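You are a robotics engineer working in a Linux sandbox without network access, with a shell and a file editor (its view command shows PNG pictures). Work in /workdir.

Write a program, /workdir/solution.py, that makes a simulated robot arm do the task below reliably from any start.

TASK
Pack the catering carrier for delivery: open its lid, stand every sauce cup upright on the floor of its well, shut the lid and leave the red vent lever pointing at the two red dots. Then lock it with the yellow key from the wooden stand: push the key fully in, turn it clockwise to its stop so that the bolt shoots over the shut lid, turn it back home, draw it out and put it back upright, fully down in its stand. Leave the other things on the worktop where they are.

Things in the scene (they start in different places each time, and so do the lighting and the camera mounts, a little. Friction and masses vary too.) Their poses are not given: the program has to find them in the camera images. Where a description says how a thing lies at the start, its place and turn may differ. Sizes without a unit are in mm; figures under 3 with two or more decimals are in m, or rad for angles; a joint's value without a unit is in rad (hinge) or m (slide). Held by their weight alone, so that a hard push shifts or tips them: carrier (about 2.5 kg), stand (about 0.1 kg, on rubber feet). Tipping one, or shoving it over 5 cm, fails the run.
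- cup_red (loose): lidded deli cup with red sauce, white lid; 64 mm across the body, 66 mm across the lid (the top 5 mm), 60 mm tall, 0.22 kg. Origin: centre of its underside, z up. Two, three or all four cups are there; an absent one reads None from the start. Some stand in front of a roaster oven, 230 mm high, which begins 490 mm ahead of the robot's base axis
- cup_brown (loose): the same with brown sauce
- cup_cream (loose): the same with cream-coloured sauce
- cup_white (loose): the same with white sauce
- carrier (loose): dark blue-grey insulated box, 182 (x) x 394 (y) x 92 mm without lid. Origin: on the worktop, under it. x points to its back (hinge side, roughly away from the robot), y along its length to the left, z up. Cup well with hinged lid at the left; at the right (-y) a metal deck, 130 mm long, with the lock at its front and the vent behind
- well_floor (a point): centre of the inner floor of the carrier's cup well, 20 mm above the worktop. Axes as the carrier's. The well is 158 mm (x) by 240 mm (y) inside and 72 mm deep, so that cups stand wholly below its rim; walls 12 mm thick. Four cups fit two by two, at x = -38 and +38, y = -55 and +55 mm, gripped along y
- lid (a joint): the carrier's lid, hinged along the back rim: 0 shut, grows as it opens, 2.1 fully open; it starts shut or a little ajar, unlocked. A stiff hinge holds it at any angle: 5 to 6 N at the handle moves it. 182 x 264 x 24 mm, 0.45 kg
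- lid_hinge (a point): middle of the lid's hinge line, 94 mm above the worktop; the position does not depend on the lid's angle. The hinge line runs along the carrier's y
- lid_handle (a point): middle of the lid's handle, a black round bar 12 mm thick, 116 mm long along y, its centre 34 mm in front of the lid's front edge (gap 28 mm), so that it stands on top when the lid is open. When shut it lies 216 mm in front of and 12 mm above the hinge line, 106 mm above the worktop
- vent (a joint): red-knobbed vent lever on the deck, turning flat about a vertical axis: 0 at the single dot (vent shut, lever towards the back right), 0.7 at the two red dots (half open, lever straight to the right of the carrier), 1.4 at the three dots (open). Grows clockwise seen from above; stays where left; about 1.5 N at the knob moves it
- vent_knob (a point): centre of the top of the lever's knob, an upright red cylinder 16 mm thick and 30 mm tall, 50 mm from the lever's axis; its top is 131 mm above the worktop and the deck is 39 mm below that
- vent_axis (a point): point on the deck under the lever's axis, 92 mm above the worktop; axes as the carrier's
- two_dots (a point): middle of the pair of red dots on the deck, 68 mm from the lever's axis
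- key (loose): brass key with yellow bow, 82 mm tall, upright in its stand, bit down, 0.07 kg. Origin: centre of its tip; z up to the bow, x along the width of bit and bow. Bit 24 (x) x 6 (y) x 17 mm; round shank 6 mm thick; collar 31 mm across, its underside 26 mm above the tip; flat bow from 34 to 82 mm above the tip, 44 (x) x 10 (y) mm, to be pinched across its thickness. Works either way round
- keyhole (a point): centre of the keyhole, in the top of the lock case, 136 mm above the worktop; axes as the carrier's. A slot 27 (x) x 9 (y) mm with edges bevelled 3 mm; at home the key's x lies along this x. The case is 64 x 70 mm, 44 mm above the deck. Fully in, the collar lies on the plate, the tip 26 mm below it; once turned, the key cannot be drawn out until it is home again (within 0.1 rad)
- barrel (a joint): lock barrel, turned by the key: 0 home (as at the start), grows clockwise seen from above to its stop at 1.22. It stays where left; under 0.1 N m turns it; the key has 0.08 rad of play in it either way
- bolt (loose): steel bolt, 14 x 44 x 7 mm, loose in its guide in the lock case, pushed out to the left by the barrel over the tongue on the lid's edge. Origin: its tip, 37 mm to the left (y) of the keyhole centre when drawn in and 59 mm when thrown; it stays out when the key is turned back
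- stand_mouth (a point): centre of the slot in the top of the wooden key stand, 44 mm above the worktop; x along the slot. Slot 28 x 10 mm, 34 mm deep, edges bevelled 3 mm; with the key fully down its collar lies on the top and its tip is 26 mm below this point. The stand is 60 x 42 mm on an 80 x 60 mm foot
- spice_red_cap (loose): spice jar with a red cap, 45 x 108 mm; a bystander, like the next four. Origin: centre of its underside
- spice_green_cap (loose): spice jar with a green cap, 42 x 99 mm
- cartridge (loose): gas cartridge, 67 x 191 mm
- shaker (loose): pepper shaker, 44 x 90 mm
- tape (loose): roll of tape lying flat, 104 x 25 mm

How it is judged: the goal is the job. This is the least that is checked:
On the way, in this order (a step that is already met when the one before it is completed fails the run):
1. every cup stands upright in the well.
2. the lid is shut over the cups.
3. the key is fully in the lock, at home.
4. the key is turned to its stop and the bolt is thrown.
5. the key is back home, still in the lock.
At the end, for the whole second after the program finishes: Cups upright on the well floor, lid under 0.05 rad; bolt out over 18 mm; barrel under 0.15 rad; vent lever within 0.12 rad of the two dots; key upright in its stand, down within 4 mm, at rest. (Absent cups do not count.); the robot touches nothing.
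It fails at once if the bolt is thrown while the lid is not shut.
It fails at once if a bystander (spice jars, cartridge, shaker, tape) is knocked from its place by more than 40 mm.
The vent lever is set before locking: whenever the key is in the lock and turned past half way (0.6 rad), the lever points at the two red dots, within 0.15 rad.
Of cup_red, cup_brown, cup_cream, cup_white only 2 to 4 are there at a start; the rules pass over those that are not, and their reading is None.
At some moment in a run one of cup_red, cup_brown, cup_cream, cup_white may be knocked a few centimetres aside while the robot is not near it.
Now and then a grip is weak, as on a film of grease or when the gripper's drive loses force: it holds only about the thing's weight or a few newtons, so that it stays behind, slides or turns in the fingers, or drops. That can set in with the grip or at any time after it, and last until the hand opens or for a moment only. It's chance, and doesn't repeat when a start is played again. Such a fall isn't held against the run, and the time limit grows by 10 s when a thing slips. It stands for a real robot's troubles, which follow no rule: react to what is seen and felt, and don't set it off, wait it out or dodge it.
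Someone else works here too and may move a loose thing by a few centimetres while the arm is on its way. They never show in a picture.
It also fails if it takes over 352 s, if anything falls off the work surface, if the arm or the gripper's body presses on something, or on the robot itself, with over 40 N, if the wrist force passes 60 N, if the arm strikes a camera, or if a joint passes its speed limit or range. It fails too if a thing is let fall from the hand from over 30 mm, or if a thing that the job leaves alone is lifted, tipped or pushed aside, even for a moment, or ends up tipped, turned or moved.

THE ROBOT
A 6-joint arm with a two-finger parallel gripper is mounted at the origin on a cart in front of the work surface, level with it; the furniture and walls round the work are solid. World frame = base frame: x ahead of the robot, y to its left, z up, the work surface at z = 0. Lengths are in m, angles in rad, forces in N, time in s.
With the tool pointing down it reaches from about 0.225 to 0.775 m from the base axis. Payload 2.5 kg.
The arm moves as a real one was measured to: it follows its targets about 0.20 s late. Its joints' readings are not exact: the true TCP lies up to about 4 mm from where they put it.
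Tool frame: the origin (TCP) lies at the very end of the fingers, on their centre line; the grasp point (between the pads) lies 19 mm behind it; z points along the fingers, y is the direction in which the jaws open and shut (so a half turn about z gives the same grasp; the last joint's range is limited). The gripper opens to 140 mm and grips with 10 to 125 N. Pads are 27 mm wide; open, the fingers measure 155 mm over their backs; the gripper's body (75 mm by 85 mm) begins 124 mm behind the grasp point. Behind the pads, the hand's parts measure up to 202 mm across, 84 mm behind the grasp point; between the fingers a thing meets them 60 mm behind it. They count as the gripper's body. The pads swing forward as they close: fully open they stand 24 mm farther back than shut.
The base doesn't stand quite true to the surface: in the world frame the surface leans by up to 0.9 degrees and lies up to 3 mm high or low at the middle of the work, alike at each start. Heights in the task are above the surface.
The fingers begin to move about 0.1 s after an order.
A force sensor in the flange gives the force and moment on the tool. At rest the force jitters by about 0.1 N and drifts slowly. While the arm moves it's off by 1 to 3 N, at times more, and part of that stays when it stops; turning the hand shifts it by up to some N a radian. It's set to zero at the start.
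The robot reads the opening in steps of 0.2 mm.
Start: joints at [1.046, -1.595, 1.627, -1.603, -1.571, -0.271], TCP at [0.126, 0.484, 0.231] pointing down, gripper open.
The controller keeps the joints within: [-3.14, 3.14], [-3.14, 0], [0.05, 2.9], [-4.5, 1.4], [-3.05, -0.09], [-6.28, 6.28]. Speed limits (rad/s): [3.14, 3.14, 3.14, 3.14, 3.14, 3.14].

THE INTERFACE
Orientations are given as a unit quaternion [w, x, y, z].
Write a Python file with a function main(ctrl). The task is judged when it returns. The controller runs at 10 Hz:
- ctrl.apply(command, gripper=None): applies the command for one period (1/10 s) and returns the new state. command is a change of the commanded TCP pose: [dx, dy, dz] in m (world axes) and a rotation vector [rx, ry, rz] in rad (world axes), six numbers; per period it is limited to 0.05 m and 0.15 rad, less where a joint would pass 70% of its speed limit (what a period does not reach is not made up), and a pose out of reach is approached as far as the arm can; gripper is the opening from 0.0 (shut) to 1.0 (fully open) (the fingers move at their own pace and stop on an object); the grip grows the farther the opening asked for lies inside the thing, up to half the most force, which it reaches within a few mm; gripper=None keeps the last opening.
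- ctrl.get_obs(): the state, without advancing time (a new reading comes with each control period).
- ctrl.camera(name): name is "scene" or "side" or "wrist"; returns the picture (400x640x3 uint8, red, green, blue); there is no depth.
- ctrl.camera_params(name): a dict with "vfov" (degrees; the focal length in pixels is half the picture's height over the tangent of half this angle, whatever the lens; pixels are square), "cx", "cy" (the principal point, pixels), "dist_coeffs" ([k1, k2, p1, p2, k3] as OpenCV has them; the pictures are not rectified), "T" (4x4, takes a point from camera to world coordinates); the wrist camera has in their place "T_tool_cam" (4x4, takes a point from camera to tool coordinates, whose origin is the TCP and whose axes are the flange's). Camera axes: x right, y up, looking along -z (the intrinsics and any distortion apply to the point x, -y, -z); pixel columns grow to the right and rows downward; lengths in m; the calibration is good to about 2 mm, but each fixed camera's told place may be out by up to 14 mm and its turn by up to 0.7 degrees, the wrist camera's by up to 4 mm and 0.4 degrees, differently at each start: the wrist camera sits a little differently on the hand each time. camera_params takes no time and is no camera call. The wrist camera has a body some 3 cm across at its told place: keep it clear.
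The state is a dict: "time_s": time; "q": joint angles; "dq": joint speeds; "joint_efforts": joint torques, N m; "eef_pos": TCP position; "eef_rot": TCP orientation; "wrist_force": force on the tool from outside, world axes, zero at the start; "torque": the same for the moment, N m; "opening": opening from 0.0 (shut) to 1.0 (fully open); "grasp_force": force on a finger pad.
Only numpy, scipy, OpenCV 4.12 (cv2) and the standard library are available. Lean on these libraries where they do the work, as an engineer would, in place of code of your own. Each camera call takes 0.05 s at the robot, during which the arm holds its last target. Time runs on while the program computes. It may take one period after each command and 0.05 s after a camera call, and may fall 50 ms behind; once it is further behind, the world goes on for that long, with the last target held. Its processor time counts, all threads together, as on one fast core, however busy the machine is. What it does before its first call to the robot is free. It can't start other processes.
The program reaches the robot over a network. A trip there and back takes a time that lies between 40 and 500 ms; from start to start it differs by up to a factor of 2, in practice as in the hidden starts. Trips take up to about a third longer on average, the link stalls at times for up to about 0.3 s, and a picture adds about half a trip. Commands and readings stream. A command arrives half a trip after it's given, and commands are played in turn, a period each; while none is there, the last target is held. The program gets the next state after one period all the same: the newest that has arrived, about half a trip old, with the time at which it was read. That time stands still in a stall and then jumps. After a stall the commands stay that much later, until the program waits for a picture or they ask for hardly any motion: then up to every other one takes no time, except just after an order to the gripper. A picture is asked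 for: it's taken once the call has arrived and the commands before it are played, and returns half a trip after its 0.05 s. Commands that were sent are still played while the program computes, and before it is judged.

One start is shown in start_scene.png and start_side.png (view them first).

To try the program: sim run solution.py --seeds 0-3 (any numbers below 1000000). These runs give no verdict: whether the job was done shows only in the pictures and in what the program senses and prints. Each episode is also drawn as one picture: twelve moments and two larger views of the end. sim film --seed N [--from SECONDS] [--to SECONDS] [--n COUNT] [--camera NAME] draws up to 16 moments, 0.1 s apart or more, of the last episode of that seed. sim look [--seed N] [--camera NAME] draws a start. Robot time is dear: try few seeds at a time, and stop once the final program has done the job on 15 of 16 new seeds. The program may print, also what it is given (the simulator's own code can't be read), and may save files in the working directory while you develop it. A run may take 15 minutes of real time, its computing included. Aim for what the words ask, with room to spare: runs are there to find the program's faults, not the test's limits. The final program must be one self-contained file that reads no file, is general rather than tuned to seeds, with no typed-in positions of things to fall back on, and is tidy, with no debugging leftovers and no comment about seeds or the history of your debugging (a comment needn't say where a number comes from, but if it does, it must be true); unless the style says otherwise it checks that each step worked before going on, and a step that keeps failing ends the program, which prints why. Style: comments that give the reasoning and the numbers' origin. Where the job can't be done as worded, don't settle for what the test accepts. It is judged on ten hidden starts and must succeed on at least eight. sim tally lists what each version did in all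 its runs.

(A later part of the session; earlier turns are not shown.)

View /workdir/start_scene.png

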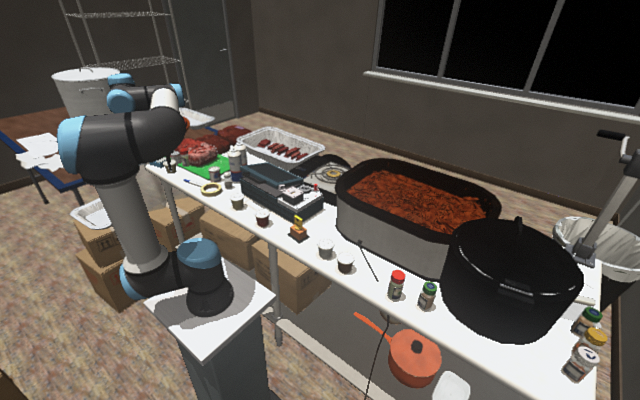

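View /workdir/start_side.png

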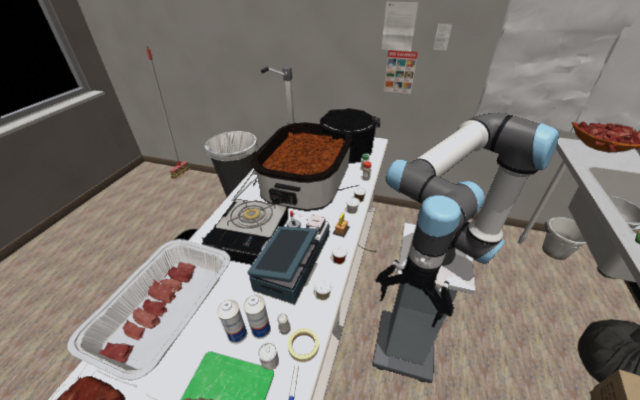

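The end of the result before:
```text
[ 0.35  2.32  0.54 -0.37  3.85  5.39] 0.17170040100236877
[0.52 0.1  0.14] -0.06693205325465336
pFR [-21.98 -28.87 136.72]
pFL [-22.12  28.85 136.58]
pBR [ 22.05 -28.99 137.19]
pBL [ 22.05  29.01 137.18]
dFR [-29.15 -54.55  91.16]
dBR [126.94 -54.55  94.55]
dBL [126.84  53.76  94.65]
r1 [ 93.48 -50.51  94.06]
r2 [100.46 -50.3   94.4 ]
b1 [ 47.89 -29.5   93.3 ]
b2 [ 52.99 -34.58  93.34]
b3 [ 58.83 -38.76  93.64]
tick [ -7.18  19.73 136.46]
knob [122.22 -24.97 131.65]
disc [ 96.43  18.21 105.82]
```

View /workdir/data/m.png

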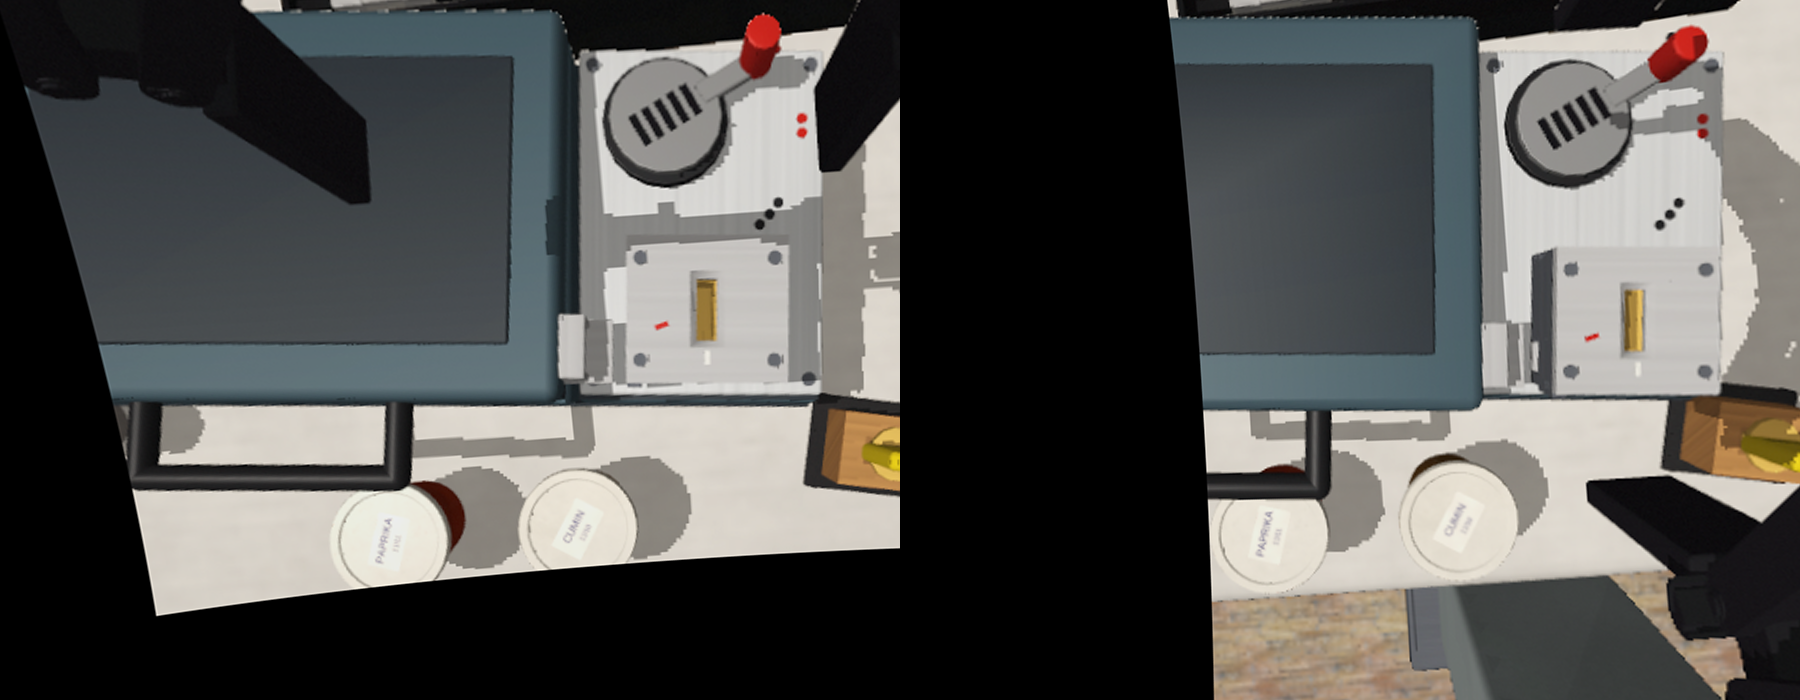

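```bash
cd /workdir; cat > dev/core.py <<'E'
import cv2
import numpy as np
from scipy.optimize import least_squares
from scipy.spatial.transform import Rotation

cv2.setNumThreads(1)
MM = 1e-3
DT = 0.1
UP = np.array([0.0, 0.0, 1.0])
STROKE = 0.140
KEYHOLE = np.array([-49, -132, 136]) * MM
def _mark(x, y, z, radius, dots=((0, 0),)):
    return KEYHOLE + np.array([x, y, z]) * MM, radius * MM, np.array(dots) * MM
MARKS = [_mark(x, y, 0.5, 3.7) for x in (-22, 22) for y in (-29, 29)] + [
    _mark(-29, -54, -43.5, 3.7), _mark(127, -54, -43.5, 3.7), _mark(127, 54, -43.5, 3.7),
    _mark(97, -50, -43.5, 2.6, ((-3.5, 0), (3.5, 0))),
    _mark(53.2, -34, -43.5, 2.6, ((-5.35, 4.5), (0, 0), (5.35, -4.5)))]

def pose(position, rotvec=(0, 0, 0)):
    T = np.eye(4)
    T[:3, :3] = Rotation.from_rotvec(rotvec).as_matrix()
    T[:3, 3] = position
    return T
def to_world(T, points):
    return np.asarray(points) @ T[:3, :3].T + T[:3, 3]
def to_local(T, points):
    return (np.asarray(points) - T[:3, 3]) @ T[:3, :3]
def yaw_of(T):
    return np.arctan2(T[1, 0], T[0, 0])
def tool_pose(obs):
    return pose(obs["eef_pos"], Rotation.from_quat(np.roll(obs["eef_rot"], -1)).as_rotvec())
def down(yaw):
    return Rotation.from_euler("xz", [np.pi, yaw]).as_matrix()

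class Lens:
    def __init__(self, params):
        self.focal = 200 / np.tan(np.radians(params["vfov"]) / 2)
        self.centre = np.array([params["cx"], params["cy"]])
        self.dist = np.asarray(params["dist_coeffs"], float)
        self.mount = np.array(params["T_tool_cam"] if "T_tool_cam" in params else params["T"])

class View:
    def __init__(self, image, lens, tool, opening):
        self.image, self.lens, self.tool, self.opening = image, lens, tool, opening
        self.log = np.log(image.astype(np.float32) + 20)
    @property
    def camera(self):
        return self.tool @ self.lens.mount
    def project(self, points):
        p = to_local(self.camera, points)
        xy = p[..., :2] * [1, -1] / np.maximum(-p[..., 2:], 1e-3)
        r2 = np.minimum((xy * xy).sum(-1, keepdims=True), 2.0)
        k1, k2, _, _, k3 = self.lens.dist
        return self.lens.centre + self.lens.focal * xy * (1 + r2 * (k1 + r2 * (k2 + r2 * k3)))
    def sample(self, layer, points):
        return cv2.remap(layer, self.project(points).astype(np.float32), None, cv2.INTER_LINEAR, borderMode=cv2.BORDER_REPLICATE)

def grid(centre, half_x, half_y, step):
    nx, ny = round(half_x / step), round(half_y / step)
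    x, y = np.meshgrid(np.arange(-nx, nx + 1), np.arange(-ny, ny + 1), indexing="ij")
    return np.stack([x, y, 0 * x], -1) * step + centre

def peak(score):
    i, j = np.unravel_index(np.argmax(score), score.shape)
    at = np.array([i, j], float)
    if 0 < i < score.shape[0] - 1 and 0 < j < score.shape[1] - 1:
        for axis, (a, b, c) in enumerate((score[i - 1:i + 2, j], score[i, j - 1:j + 2])):
            at[axis] += 0.5 * (a - c) / min(a - 2 * b + c, -1e-9)
    return at - (np.array(score.shape) - 1) / 2, float(score[i, j])

def dot_score(view, points, step, radius, dots):
    patch = view.sample(view.log, points)[..., 1]
    size = 2 * round(0.006 / step) + 1
    dark = cv2.morphologyEx(patch, cv2.MORPH_BLACKHAT, cv2.getStructuringElement(cv2.MORPH_ELLIPSE, (size, size)))
    reach = np.abs(dots).max(0) + radius + 2 * MM
    offsets = grid(0, *reach, step)[..., None, :2] - dots
    shape = np.clip((radius - np.linalg.norm(offsets, axis=-1).min(-1)) / (1.5 * MM) + 0.5, 0, 1)
    shape = ((shape - shape.mean()) / (shape.std() * shape.size)).astype(np.float32)
    window = shape.shape[::-1]
    variance = cv2.blur(dark * dark, window) - cv2.blur(dark, window) ** 2
    return cv2.filter2D(dark, -1, shape) / np.sqrt(variance + 0.04 ** 2)

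def search_carrier(view, centre):
    step, half, pad = MM, 0.11, 0.145
    maps = {}
    for z in {m[0][2] for m in MARKS}:
        s = dot_score(view, grid(np.r_[centre[:2], z], half + pad, half + pad, step), step, 3.2 * MM, np.zeros((1, 2)))
        maps[z] = cv2.GaussianBlur(cv2.dilate(np.maximum(s, 0) ** 2, np.ones((3, 3))), (0, 0), 1)
    n, p = 2 * round(half / step) + 1, round(pad / step)
    best = (-1, None)
    for yaw in np.arange(-0.6, 0.6, 0.015):
        T = pose((0, 0, 0), yaw * UP)
        total = np.zeros((n, n), np.float32)
        for point, _, dots in MARKS:
            for dot in dots:
                i, j = p + np.round(to_world(T, point - KEYHOLE + np.r_[dot, 0])[:2] / step).astype(int)
                total += maps[point[2]][i:i + n, j:j + n]
        at, score = peak(total)
        if score > best[0]:
            T[:2, 3] = centre[:2] + at * step - to_world(T, KEYHOLE)[:2]
            best = (score, T)
    return best

def find_marks(view, carrier, reach=5 * MM):
    step, found = 0.5 * MM, []
    n = round(reach / step)
    for k,(point, radius, dots) in enumerate(MARKS):
        score = dot_score(view, to_world(carrier, grid(point, 0.024, 0.024, step)), step, radius, dots)
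        c = len(score) // 2
        at, best = peak(score[c - n:c + n + 1, c - n:c + n + 1])
        if best > 0.65 and np.abs(at).max() < n:
            found.append((k, view.project(to_world(carrier, point + np.r_[at * step, 0])),best))
    return found
E
cat > dev/wrap.py <<'E'


_main = main
def main(ctrl):
    import pickle, time, traceback, builtins
    rec = dict(log=[], shots=[], out=[], par={n: ctrl.camera_params(n) for n in ('scene', 'side', 'wrist')})
    class W:
        def apply(s, c, gripper=None):
            o = ctrl.apply(c, gripper); rec['log'].append((np.array(c), gripper, o)); return o
        def get_obs(s): return ctrl.get_obs()
        def camera_params(s, n): return ctrl.camera_params(n)
        def camera(s, n):
            im = ctrl.camera(n); rec['shots'].append((n, im, ctrl.get_obs())); return im
    try: _main(W())
    except Exception: print(traceback.format_exc())
    finally:
        name = '/workdir/data/r_%d.pkl' % (abs(rec['par']['scene']['T'][0, 3]) * 1e8)
        pickle.dump(rec, open(name, 'wb')); print('SAVED', name)
E
cat > dev/go.sh <<'E'
#!/bin/bash
# usage: go.sh tag seeds file...
tag=$1; seeds=$2; shift 2
cat "$@" dev/wrap.py > dev/run.py
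sim run dev/run.py --seeds $seeds > data/$tag.txt
awk -v t=$tag '/^seed [0-9]+:/{s=$2+0} /SAVED/{system("mv " $2 " data/" t "_" s ".pkl")}' data/$tag.txt
grep -v SAVED data/$tag.txt
E
chmod +x dev/go.sh
cat > dev/p2.py <<'E'
def main(ctrl):
    T=tool_pose(ctrl.get_obs()); S={'p':T[:3,3],'R':T[:3,:3]}; lens=Lens(ctrl.camera_params('wrist'))
    def move(p,R,g=None):
        p=np.array(p);d=p-S['p'];r=Rotation.from_matrix(R@S['R'].T).as_rotvec()
        n=int(max(np.linalg.norm(d)/.02,np.linalg.norm(r)/.09,5))+1
        u=np.linspace(0,1,n+1);s=np.diff(u*u*(3-2*u))
        for k in s: ctrl.apply(np.r_[d*k,r*k],g)
        S['R']=R;S['p']=p
        for i in range(6): ctrl.apply(np.zeros(6))
        im=ctrl.camera('wrist');return View(im,lens,tool_pose(ctrl.get_obs()),1)
    move([.48,.32,.27],down(np.pi))
    v=move([.56,.10,.27],down(np.pi))
    s,C=search_carrier(v,np.array([.51,.12]));print(s,C[:2,3],yaw_of(C))
    deck=to_world(C,[0,-.135,.2])
    for yaw in (np.pi/2,np.pi,1.5*np.pi):
        R=down(yaw);v=move(deck-R@[.05,-.0,0],R);print(len(find_marks(v,C)))
    R=Rotation.from_euler('y',-.5).as_matrix()@down(np.pi)
    v=move(deck+[-.0,0,0.],R);print(len(find_marks(v,C)))
    move([.44,0,.2],down(np.pi))
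    move([.41,-.2,.2],down(np.pi))
E
dev/go.sh p2 10-12 dev/core.py dev/p2.py;dev/go.sh p2 22-23 dev/core.py dev/p2.py
python3 -c "
import cv2,numpy as np,pickle
rows=[]
for s in (10,11,12,22,23):
    d=pickle.load(open('data/p2_%d.pkl'%s,'rb'));rows.append(np.hstack([d['shots'][i][1][...,::-1] for i in (0,3,6)]))
cv2.imwrite('data/m.png',np.vstack(rows))"
```

View /workdir/data/m.png

```text
seed 10: ran (20.9 s, 0.08 s of it while the program computed)
  peaks (forces smoothed over 0.04 s; joint_speed as a share of its limit): {'wrist_N': 0.91, 'joint_speed': 0.55}; upsets: ['cup_brown knocked at 16.8 s']
  printed:
    7.562001705169678 [0.57813887 0.1859118 ] -0.0599999999999995
    0
    9
    4
    8
seed 11: ran (20.94 s, 0.16 s of it while the program computed)
  peaks (forces smoothed over 0.04 s; joint_speed as a share of its limit): {'wrist_N': 1.68, 'joint_speed': 0.57}
  printed:
    7.47442102432251 [0.55306685 0.16605749] -0.0749999999999995
    0
    9
    1
    8
seed 12: ran (21.27 s, 0.13 s of it while the program computed)
  peaks (forces smoothed over 0.04 s; joint_speed as a share of its limit): {'wrist_N': 0.91, 'joint_speed': 0.57}; upsets: ['cup_brown knocked at 15.7 s']
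  printed:
    7.578314781188965 [0.55887851 0.24918441] -0.0599999999999995
    9
    9
    9
    8
seed 10 drawn, picture: /workdir/pics/film_7_10.png
seed 11 drawn, picture: /workdir/pics/film_7_11.png
seed 12 drawn, picture: /workdir/pics/film_7_12.png
3 run
seed 22: ran (20.97 s, 0.1 s of it while the program computed)
  peaks (forces smoothed over 0.04 s; joint_speed as a share of its limit): {'wrist_N': 0.91, 'joint_speed': 0.57}
  printed:
    7.950937747955322 [0.5692532  0.23827055] -0.044999999999999485
    9
    9
    9
    8
seed 23: ran (21.18 s, 0.1 s of it while the program computed)
  peaks (forces smoothed over 0.04 s; joint_speed as a share of its limit): {'wrist_N': 0.91, 'joint_speed': 0.57}
  printed:
    7.335594177246094 [0.57668951 0.22328428] 5.551115123125783e-16
    9
    9
    7
    8
seed 22 drawn, picture: /workdir/pics/film_9_22.png
seed 23 drawn, picture: /workdir/pics/film_9_23.png
2 run
```

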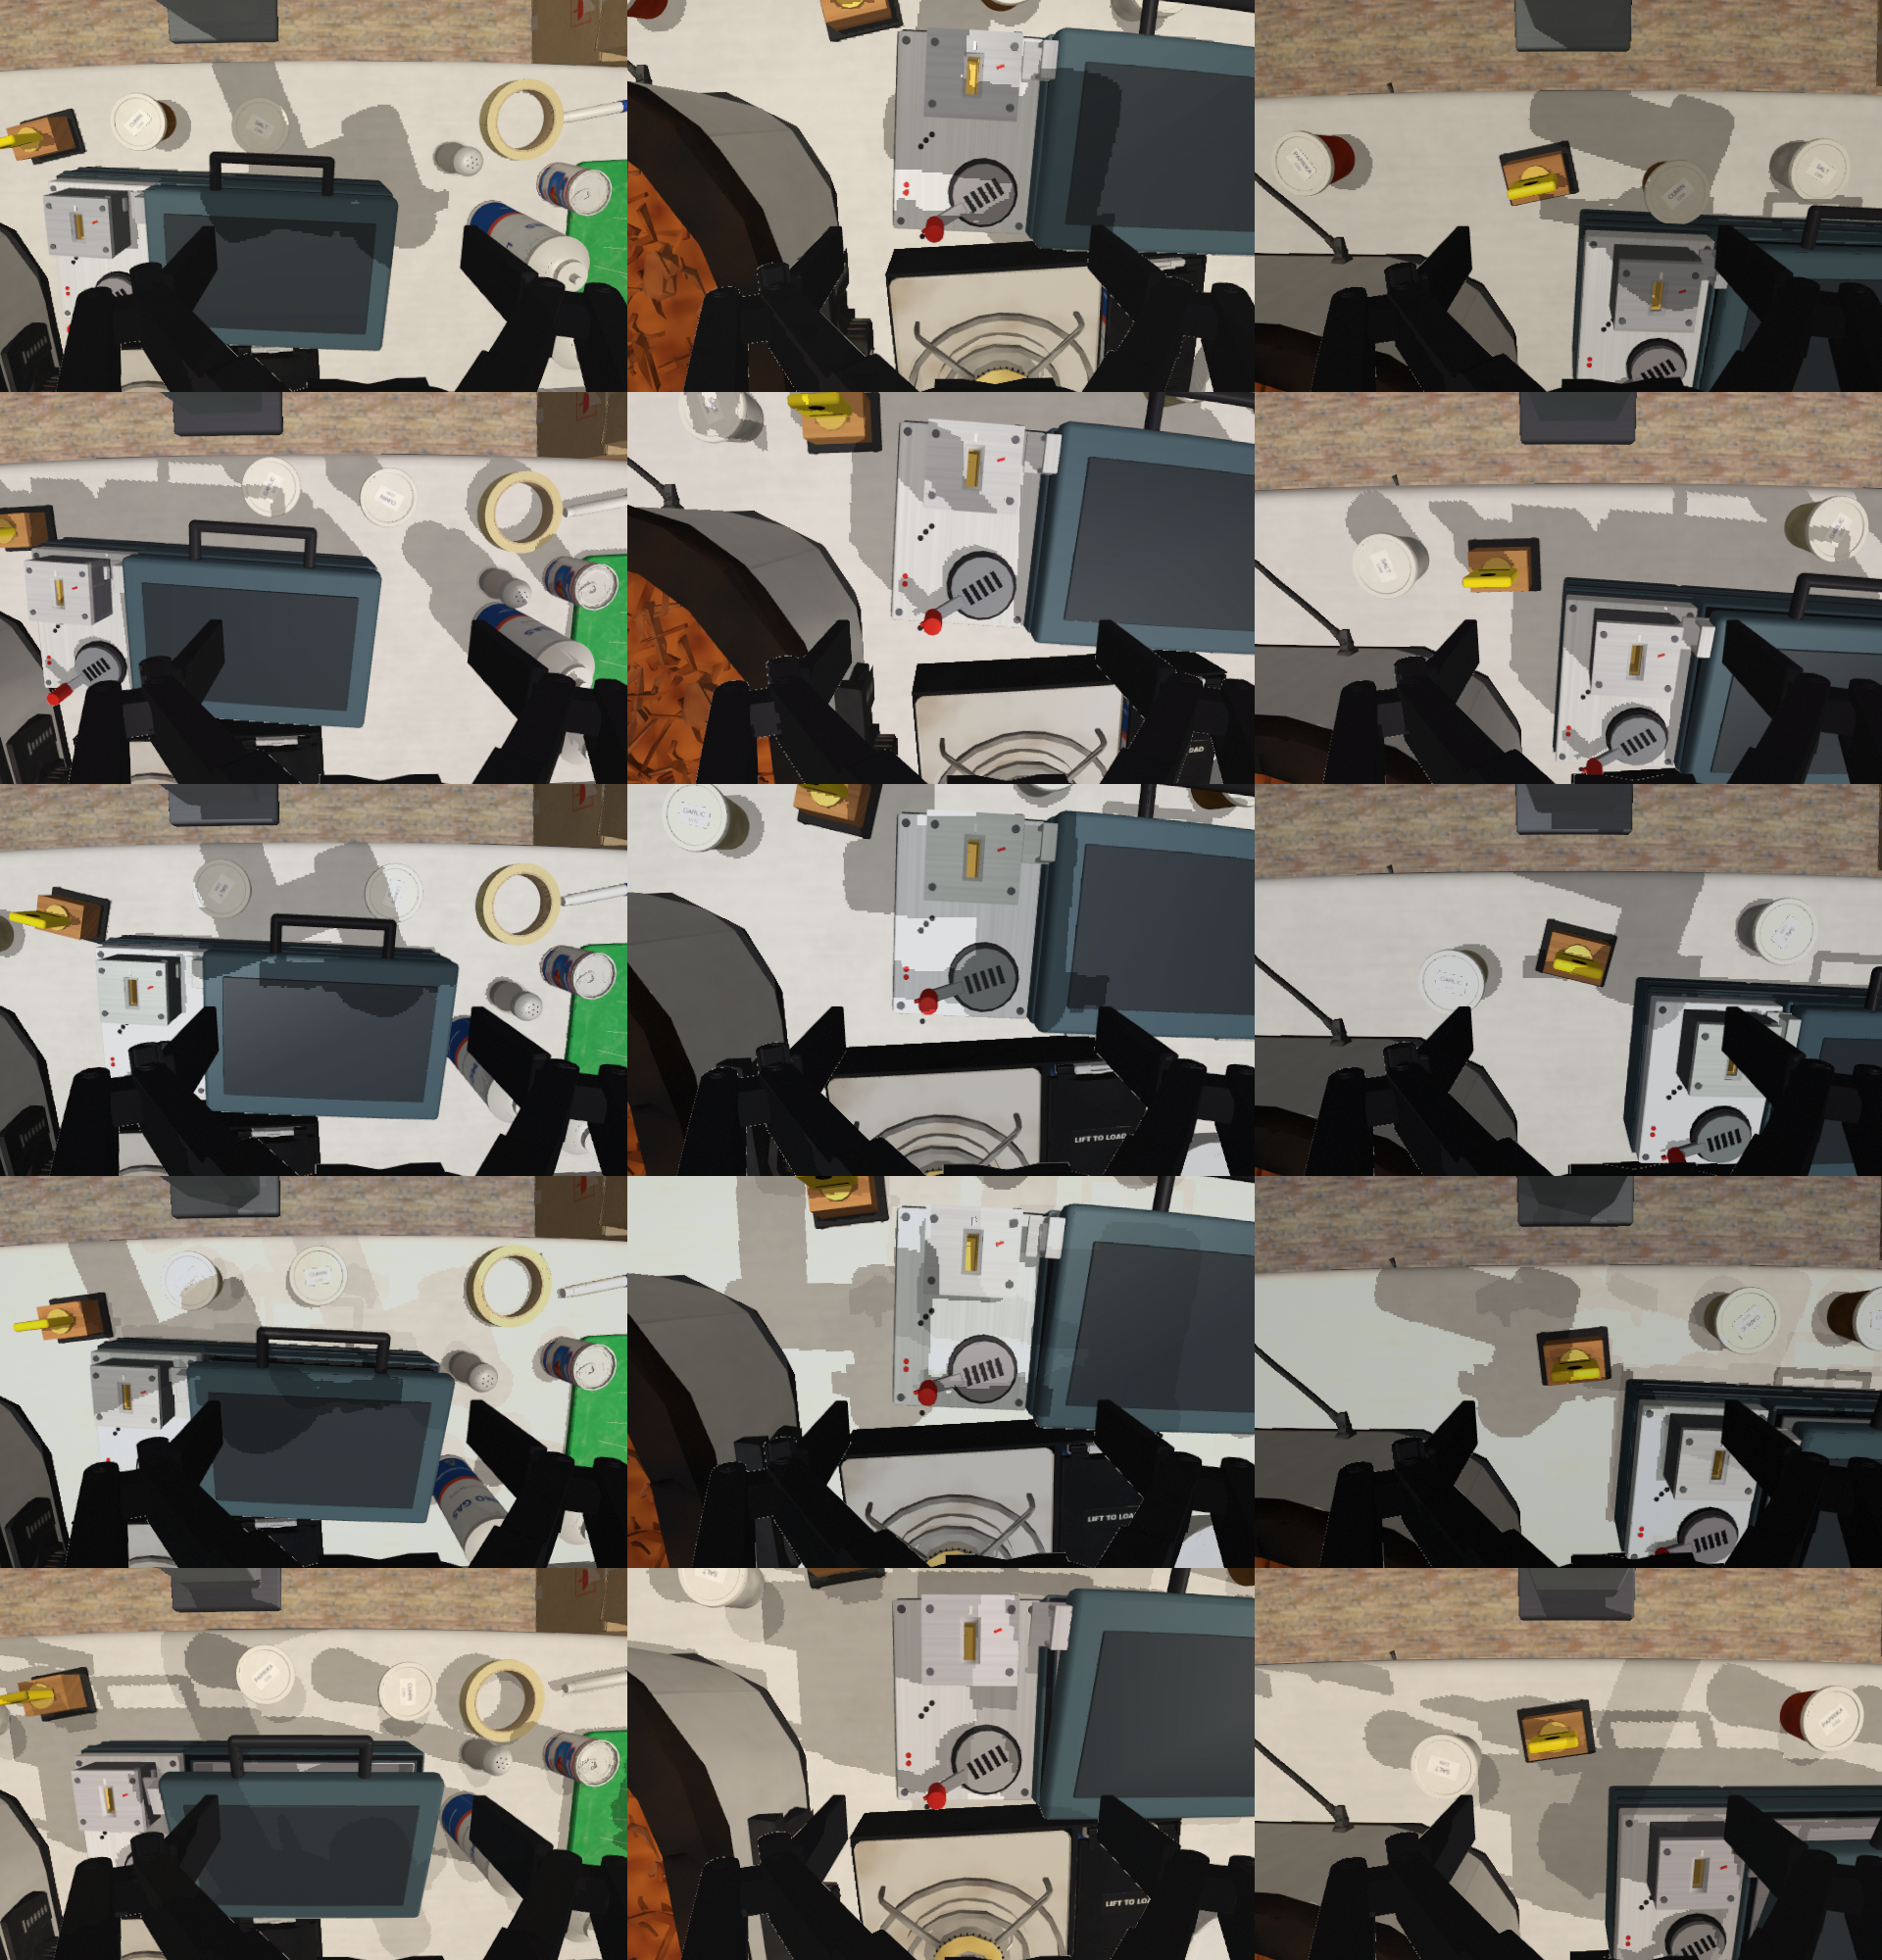

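```bash
cd /workdir; cat > dev/t2.py <<'E'
import sys;sys.path.insert(0,'dev')
from core import *
import pickle
np.set_printoptions(precision=2,suppress=True,linewidth=170)
ALL=[]
for s in (10,11,12,22,23):
    d=pickle.load(open('data/p2_%d.pkl'%s,'rb'));L=Lens(d['par']['wrist']);M0=L.mount.copy();f0=L.focal
    V=[View(im,L,tool_pose(o),1) for n,im,o in d['shots']]
    obs=[]
    for i in (1,2,3,4,5):
        sc,C=search_carrier(V[i],np.array([.51,.1]));F=find_marks(V[i],C)
        obs.append((V[i],np.array([f[0] for f in F]),np.array([f[1] for f in F])))
    X=np.array([m[0] for m in MARKS])
    def res(v,obs=obs,L=L,M0=M0,C=C,X=X):
        L.mount=M0.copy();L.mount[:3,3]+=v[:3];L.mount=L.mount@pose((0,0,0),v[3:6]);CC=C@pose(v[6:9],v[9:12])
        return np.r_[np.concatenate([(w.project(to_world(CC,X[k]))-u).ravel() for w,k,u in obs])/.3,v[:3]/.0025,v[3:6]/.004]
    for ob in (obs[:4],obs):
        r=least_squares(res,np.zeros(12),x_scale=.001,args=(ob,));res(r.x)
        print(s,r.x*1e3,'rms',np.std(r.fun[:-6])*.3,'max',np.abs(r.fun).max()*.3)
        print('    sd',np.sqrt(np.diag(np.linalg.inv(r.jac.T@r.jac)))*1e3)
    ALL.append((res,L,X))
    # finger tips in the calibrated picture
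    v=V[7];P=grid(np.array([0,0,-.024]),.03,.1,.00025)
    cv2.imwrite('data/f%d.png'%s,v.sample(v.image,to_world(v.tool,P)))
    g=v.sample(v.image,to_world(v.tool,P))[...,1]<45
    row=g[120+44];print('   fingers y',(np.flatnonzero(np.diff(row.astype(int)))-399.5)/4,'x',[(np.flatnonzero(g[:,400+k]).max()-119.5)/4 for k in (-296,296)])
c0=ALL[0][1].centre.copy();d0=ALL[0][1].dist.copy()
def big(w):
    out=[]
    for i,(res,L,X) in enumerate(ALL):
        L.focal=f0*(1+w[0]);L.centre=c0+w[1:3]*1e3;L.dist=d0+[w[3],0,0,0,0]
        out.append(res(w[31+12*i:43+12*i],X=X+w[4:31].reshape(-1,3)))
    return np.r_[np.concatenate(out),w[4:31]/.0005]
r=least_squares(big,np.zeros(91),x_scale=.001);print(r.x[:4]*1e3,np.std(r.fun)*.3);print(r.x[4:31].reshape(-1,3)*1e3);print(r.x[31:].reshape(-1,12)*1e3)
E
python3 dev/t2.py
cat > dev/t3.py <<'E'
import sys;sys.path.insert(0,'dev')
from core import *
import pickle,time
def ring_score(view,points,step):
    g=cv2.GaussianBlur(view.sample(view.log,points),(0,0),.6)
    gx=cv2.Sobel(g,-1,0,1)/8;gy=cv2.Sobel(g,-1,1,0)/8
    a=(gx*gx-gy*gy).mean(-1);b=(2*gx*gy).mean(-1);m=(gx*gx+gy*gy).mean(-1)+.004**2
    k=grid(0,.037,.037,step);r=np.hypot(k[...,0],k[...,1]);t=2*np.arctan2(k[...,1],k[...,0])
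    out=[]
    for R in (.0328,.0272):
        w=np.exp(-.5*((r-R)/.0007)**2);w/=w.sum()
        out.append(cv2.filter2D(a/m,-1,w*np.cos(t))+cv2.filter2D(b/m,-1,w*np.sin(t)))
    return out
rows=[]
for s in (10,11,12,22,23):
    d=pickle.load(open('data/p2_%d.pkl'%s,'rb'));L=Lens(d['par']['wrist'])
    V=[View(im,L,tool_pose(o),1) for n,im,o in d['shots']]
    for i in (0,6,7):
        c=np.array([.42,V[i].tool[1,3],.06]);t0=time.process_time()
        o,n=ring_score(V[i],grid(c,.15,.3,MM),MM);S=.65*o+.35*n;txt=''
        for k in range(5):
            at,b=peak(S);ij=tuple(np.round(at+[150,300]).astype(int));txt+=' (%.3f %.3f: %.2f %.2f %.2f)'%(*(c[:2]+at*MM),b,o[ij],n[ij]);cv2.circle(S,ij[::-1],45,0,-1)
        print(s,i,txt,'%.2f'%(time.process_time()-t0))
E
python3 dev/t3.py
```

```text
10 [ 1.3   3.15 -0.01  1.9  -0.   -3.57 -4.24  2.53 -1.18 -4.3  -1.87  4.11] rms 0.19382370280700126 max 0.5150379778929732
    sd [0.43 0.43 2.5  1.31 1.18 2.   0.37 0.23 2.53 2.   1.82 2.  ]
10 [ 1.13  3.22 -2.52  2.44  0.2  -3.44 -4.02  2.37  1.21 -5.78 -4.47  4.43] rms 0.2588831099946215 max 1.0625344068175764
    sd [0.39 0.3  0.3  1.19 0.9  1.6  0.31 0.18 0.31 1.61 1.5  1.62]
   fingers y [-78.38 -70.12  50.38  51.88  70.62  79.62] x [np.float64(13.125), np.float64(22.625)]
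11 [  2.28   0.33  -0.01   2.23   7.45   0.09  -2.54  -2.42  -0.42  -1.74  -2.48 -13.05] rms 0.20414667886802307 max 0.5798075031941323
    sd [0.5  0.38 2.5  1.5  1.07 1.98 0.38 0.22 2.53 1.95 1.91 2.02]
11 [  1.93   0.67  -1.87   3.3    8.3    1.04  -2.44  -2.65   1.29  -3.67  -4.85 -12.  ] rms 0.2600317544763464 max 0.8402192608507164
    sd [0.45 0.29 0.31 1.35 0.9  1.65 0.33 0.18 0.31 1.59 1.61 1.72]
   fingers y [-78.12 -70.12  70.88  94.62  95.88  96.12  96.88] x [np.float64(13.125), np.float64(12.875)]
12 [-2.16  0.28 -0.01  2.58 -1.9  -1.27  1.45  0.47  2.98 -3.32 -0.42 -7.07] rms 0.17392683330911524 max 0.5057105798755686
    sd [0.36 0.41 2.5  1.14 1.13 2.76 0.42 0.23 2.53 2.02 1.81 2.77]
12 [-2.38  0.39  2.46  3.32 -1.58 -1.47  1.72  0.39  0.51 -3.9  -2.76 -7.35] rms 0.22394677141886335 max 0.8441707794157196
    sd [0.35 0.29 0.31 1.1  0.93 2.12 0.32 0.19 0.31 1.64 1.5  2.16]
   fingers y [-78.62 -70.38  70.62  79.12  92.62  94.88] x [np.float64(13.375), np.float64(30.125)]
22 [  0.56   0.66   0.    -0.11   4.08  -4.46   0.17  -0.9   -0.89  -3.11  -3.39 -10.52] rms 0.206952988398783 max 0.6154909468210975
    sd [0.36 0.43 2.5  1.11 1.18 2.5  0.39 0.23 2.53 2.04 1.8  2.48]
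22 [  0.47   0.5   -1.69   0.22   3.73  -5.77   0.5   -0.93   0.98  -3.41  -5.03 -11.72] rms 0.2516752965617912 max 0.9476584422351664
    sd [0.35 0.3  0.31 1.08 0.92 1.93 0.31 0.19 0.31 1.66 1.49 1.95]
   fingers y [-78.62 -70.12  62.88  79.38] x [np.float64(13.125), np.float64(30.125)]
23 [-0.28  0.09  0.01  5.37  2.95 -1.37 -1.81 -0.88  4.2  -2.65 -1.26 -6.32] rms 0.18837051987902045 max 0.48508023939817235
    sd [0.36 0.44 2.5  1.1  1.22 2.15 0.36 0.23 2.53 1.99 1.74 2.13]
23 [-0.53  0.56  2.97  6.14  4.18 -0.01 -1.73 -1.05  1.11 -3.95 -3.75 -5.08] rms 0.24433490110476758 max 0.801203794566419
    sd [0.34 0.3  0.3  1.06 0.9  1.68 0.29 0.18 0.31 1.62 1.43 1.68]
   fingers y [-78.62 -70.38  70.38  79.38] x [np.float64(13.125), np.float64(12.875)]
[-5.89  0.47  0.88 -2.3 ] 0.1328654862329177
[[ 0.38 -0.12 -0.1 ]
 [ 0.29 -0.1  -0.16]
 [ 0.32 -0.04  0.06]
 [ 0.34 -0.01 -0.01]
 [-0.55 -0.15 -0.37]
 [-0.21 -0.01  0.17]
 [-0.12  0.31 -0.06]
 [-0.23 -0.03  0.04]
 [-0.22  0.16  0.42]]
[[  1.     2.95  -1.31  -0.57  -1.78  -3.88  -3.24   2.11   1.23  -8.04 -12.1    4.26]
 [  1.96   0.33  -0.74  -0.2    6.21   0.43  -1.6   -2.91   1.4   -5.9  -13.1  -12.15]
 [ -2.48   0.37   3.52   0.2   -2.77  -1.45   2.53   0.06   0.52  -6.89 -10.97  -7.31]
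 [  0.31   0.43  -0.61  -2.71   2.42  -5.82   1.29  -1.26   1.01  -6.29 -13.02 -11.68]
 [ -0.76   0.43   4.05   3.47   2.69  -0.13  -0.98  -1.34   1.17  -6.59 -11.45  -5.  ]]
10 0  (0.420 0.098: 0.80 0.82 0.75) (0.426 0.241: 0.74 0.78 0.66) (0.419 0.540: 0.70 0.77 0.57) (0.565 0.020: 0.42 0.48 0.32) (0.270 0.323: 0.42 0.42 0.42) 0.10
10 6  (0.423 0.235: 0.79 0.82 0.73) (0.447 0.088: 0.74 0.81 0.62) (0.414 -0.287: 0.54 0.58 0.47) (0.570 0.098: 0.40 0.43 0.34) (0.568 0.053: 0.37 0.35 0.42) 0.09
10 7  (0.416 -0.289: 0.78 0.80 0.74) (0.444 0.083: 0.60 0.64 0.53) (0.542 -0.315: 0.31 0.35 0.22) (0.379 -0.423: 0.30 0.35 0.19) (0.457 -0.380: 0.26 0.33 0.13) 0.09
11 0  (0.392 0.253: 0.71 0.83 0.49) (0.404 0.384: 0.69 0.75 0.58) (0.419 0.538: 0.66 0.76 0.48) (0.270 0.328: 0.42 0.44 0.39) (0.270 0.402: 0.40 0.42 0.37) 0.09
11 6  (0.427 -0.202: 0.75 0.84 0.57) (0.391 0.249: 0.69 0.83 0.42) (0.515 0.030: 0.38 0.39 0.36) (0.522 0.075: 0.33 0.41 0.19) (0.422 -0.086: 0.32 0.38 0.21) 0.09
11 7  (0.427 -0.203: 0.72 0.78 0.61) (0.379 -0.238: 0.33 0.24 0.50) (0.422 -0.101: 0.30 0.31 0.27) (0.502 0.087: 0.29 0.32 0.22) (0.541 -0.304: 0.28 0.32 0.21) 0.09
12 0  (0.401 0.195: 0.75 0.76 0.72) (0.406 0.389: 0.70 0.70 0.70) (0.417 0.535: 0.66 0.73 0.52) (0.273 0.345: 0.44 0.49 0.36) (0.516 0.101: 0.43 0.45 0.39) 0.09
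12 6  (0.403 0.196: 0.77 0.79 0.73) (0.453 -0.136: 0.74 0.74 0.73) (0.510 0.255: 0.36 0.37 0.33) (0.419 -0.007: 0.34 0.41 0.21) (0.455 0.270: 0.30 0.31 0.28) 0.09
12 7  (0.453 -0.135: 0.71 0.74 0.65) (0.495 0.092: 0.42 0.49 0.28) (0.376 -0.482: 0.39 0.41 0.37) (0.539 -0.312: 0.31 0.37 0.19) (0.570 0.100: 0.30 0.32 0.26) 0.10
22 0  (0.395 0.304: 0.78 0.79 0.78) (0.409 0.523: 0.74 0.76 0.69) (0.402 0.160: 0.69 0.70 0.69) (0.273 0.346: 0.45 0.51 0.34) (0.273 0.416: 0.42 0.44 0.39) 0.09
22 6  (0.400 0.156: 0.80 0.85 0.70) (0.395 0.298: 0.45 0.45 0.45) (0.447 -0.009: 0.40 0.42 0.35) (0.508 0.112: 0.37 0.39 0.34) (0.560 0.119: 0.30 0.29 0.30) 0.10
22 7  (0.506 0.098: 0.39 0.38 0.41) (0.379 -0.480: 0.35 0.42 0.22) (0.391 0.099: 0.33 0.38 0.24) (0.540 -0.305: 0.32 0.41 0.14) (0.373 -0.201: 0.29 0.34 0.20) 0.10
23 0  (0.404 0.246: 0.77 0.87 0.60) (0.423 0.407: 0.72 0.80 0.57) (0.434 0.516: 0.71 0.72 0.69) (0.270 0.327: 0.42 0.44 0.39) (0.386 0.189: 0.41 0.49 0.27) 0.09
23 6  (0.453 -0.144: 0.80 0.90 0.61) (0.405 0.245: 0.77 0.86 0.61) (0.563 0.099: 0.44 0.44 0.43) (0.419 -0.035: 0.39 0.41 0.36) (0.381 0.147: 0.37 0.49 0.14) 0.09
23 7  (0.454 -0.141: 0.83 0.90 0.69) (0.413 -0.043: 0.28 0.34 0.17) (0.424 -0.216: 0.28 0.36 0.12) (0.439 -0.494: 0.27 0.25 0.31) (0.378 0.051: 0.26 0.25 0.29) 0.09
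```

```bash
cd /workdir; cat > dev/t4.py <<'E'
import sys;sys.path.insert(0,'dev')
from core import *
import pickle,itertools
np.set_printoptions(precision=2,suppress=True,linewidth=170)
def box(x,y,z0,z1): return np.array(list(itertools.product((-x/2,x/2),(-y/2,y/2),(z0,z1))))*MM
def rbox(x,y,z0,z1,c): return np.vstack([box(x,y-2*c,z0+c,z1-c),box(x-2*c,y,z0+c,z1-c),box(x-2*c,y-2*c,z0,z1)])
def sdf(m):
    m=m.astype(np.uint8);return cv2.GaussianBlur(cv2.distanceTransform(1-m,cv2.DIST_L2,5)-cv2.distanceTransform(m,cv2.DIST_L2,5)+m-.5,(0,0),.7)
def outline(v,T,V):
    u=v.project(to_world(T,V));h=cv2.convexHull(u.astype('f'),returnPoints=False).ravel();h=np.r_[h,h[0]]
    s=np.r_[0,np.cumsum(np.linalg.norm(np.diff(u[h],axis=0),axis=1))];t=np.linspace(0,s[-1],100,endpoint=False)
    return np.stack([np.interp(t,s,V[h,k]) for k in range(3)],-1)
from scipy.ndimage import map_coordinates
def look(v,D,P): return map_coordinates(D,v.project(P).T[::-1],order=1,mode='nearest',output=float)
tiles=[];t2=[]
for s in (10,11,12,22,23):
    d=pickle.load(open('data/p2_%d.pkl'%s,'rb'));L=Lens(d['par']['wrist']);M0=L.mount.copy();L.focal*=.994
    V=[View(im,L,tool_pose(o),1) for n,im,o in d['shots']]
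    obs=[]
    for i in (1,2,3,4,5):
        sc,C=search_carrier(V[i],np.array([.51,.1]));F=find_marks(V[i],C)
        obs.append((V[i],np.array([f[0] for f in F]),np.array([f[1] for f in F])))
    X=np.array([m[0] for m in MARKS])
    def res(v):
        L.mount=M0.copy();L.mount[:3,3]+=v[:3];L.mount=L.mount@pose((0,0,0),v[3:6]);CC=C@pose(v[6:9],v[9:12])
        return np.r_[np.concatenate([(w.project(to_world(CC,X[k]))-u).ravel() for w,k,u in obs])/.3,v[:3]/.0025,v[3:6]/.004]
    r=least_squares(res,np.zeros(12),x_scale=.001);res(r.x);C=C@pose(r.x[6:9],r.x[9:])
    v=V[6];R,G,B=np.moveaxis(v.image.astype('f')+4,-1,0)
    yel=(G>.76*R)&(G<1.1*R)&(B<.3*G)&(R>45);wood=(B<.58*R)&(G>.5*R)&(R>45);dark=(R<75)&(G<75)&(B<75)
    P=grid(np.array([-.13,-.24,.07]),.08,.12,MM);m=v.sample(yel.astype('f'),to_world(C,P))>.5;c=P[m].mean(0);e=np.linalg.eigh(np.cov(P[m][:,:2].T))[1][:,1]
    x0=np.array([c[0],c[1],np.arctan2(e[1],e[0])%np.pi]);im=cv2.resize(v.image,None,fx=4,fy=4,interpolation=cv2.INTER_CUBIC)
    for nm,mask,sh,p0 in (('bow',yel,lambda p:rbox(44,10,34,82,p*1e3),.002),('wood',wood,lambda p:box(60,42,p*1e3,44),.006),('foot',wood|dark,lambda p:box(80,60,0,p*1e3),.006)):
        D=sdf(mask);TT=lambda x:C@pose((x[0],x[1],0),x[2]*UP);x=np.r_[x0,p0]
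        for fs in (3,.7):
            q=least_squares(lambda x:look(v,D,to_world(TT(x),outline(v,TT(x),sh(x[3])))),x,x_scale=[.001,.001,.03,.001],loss='cauchy',f_scale=fs,diff_step=1e-4);x=q.x
        print(s,nm,x*1e3,np.mean(np.abs(q.fun)<1))
        for u in v.project(to_world(TT(x),outline(v,TT(x),sh(x[3])))): cv2.circle(im,tuple((u*4+1.5).round().astype(int).tolist()),1,(0,255,255),-1)
    u=(v.project(to_world(TT(x),[0,0,.04]))*4).astype(int);tiles.append(im[u[1]-190:u[1]+190,u[0]-190:u[0]+190])
    if s==11:
        t2.append(V[0].sample(V[0].image,to_world(C,grid(np.array([0,.065,.118]),.15,.15,.0005))))
        t2.append(V[1].sample(V[1].image,to_world(C,grid(np.array([0,.065,.118]),.15,.15,.0005))))
        t2.append(V[1].sample(V[1].image,grid(np.array([.55,-.1,.23]),.15,.15,.0005)))
a=np.hstack(tiles);b=np.hstack(t2);cv2.imwrite('data/m.png',np.vstack([a,np.pad(b,((0,0),(0,a.shape[1]-b.shape[1]),(0,0)))])[...,::-1])
E
python3 dev/t4.py
```

View /workdir/data/m.png

```text
10 bow [-124.6  -246.23 1824.86    1.62] 1.0
10 wood [-127.5  -245.1  1829.7     3.81] 0.94
10 foot [-126.7  -245.15 1829.45   -0.75] 0.97
11 bow [ -94.72 -267.88 1661.33    1.84] 0.96
11 wood [ -98.46 -264.26 1665.39    9.29] 0.93
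11 foot [ -97.48 -265.56 1664.96    2.4 ] 0.93
12 bow [-109.82 -265.46 1378.43    1.63] 0.99
12 wood [-112.52 -266.   1373.93    9.28] 1.0
12 foot [-111.36 -266.04 1376.75   -3.26] 1.0
22 bow [-109.05 -256.86 1717.38    1.98] 1.0
22 wood [-112.95 -257.52 1724.53    8.65] 0.93
22 foot [-111.95 -257.51 1719.59    4.43] 0.97
23 bow [-148.98 -256.99 1713.46    1.65] 0.92
23 wood [-151.24 -256.3  1719.7     3.08] 1.0
23 foot [-150.36 -256.71 1719.4    -3.07] 1.0
```

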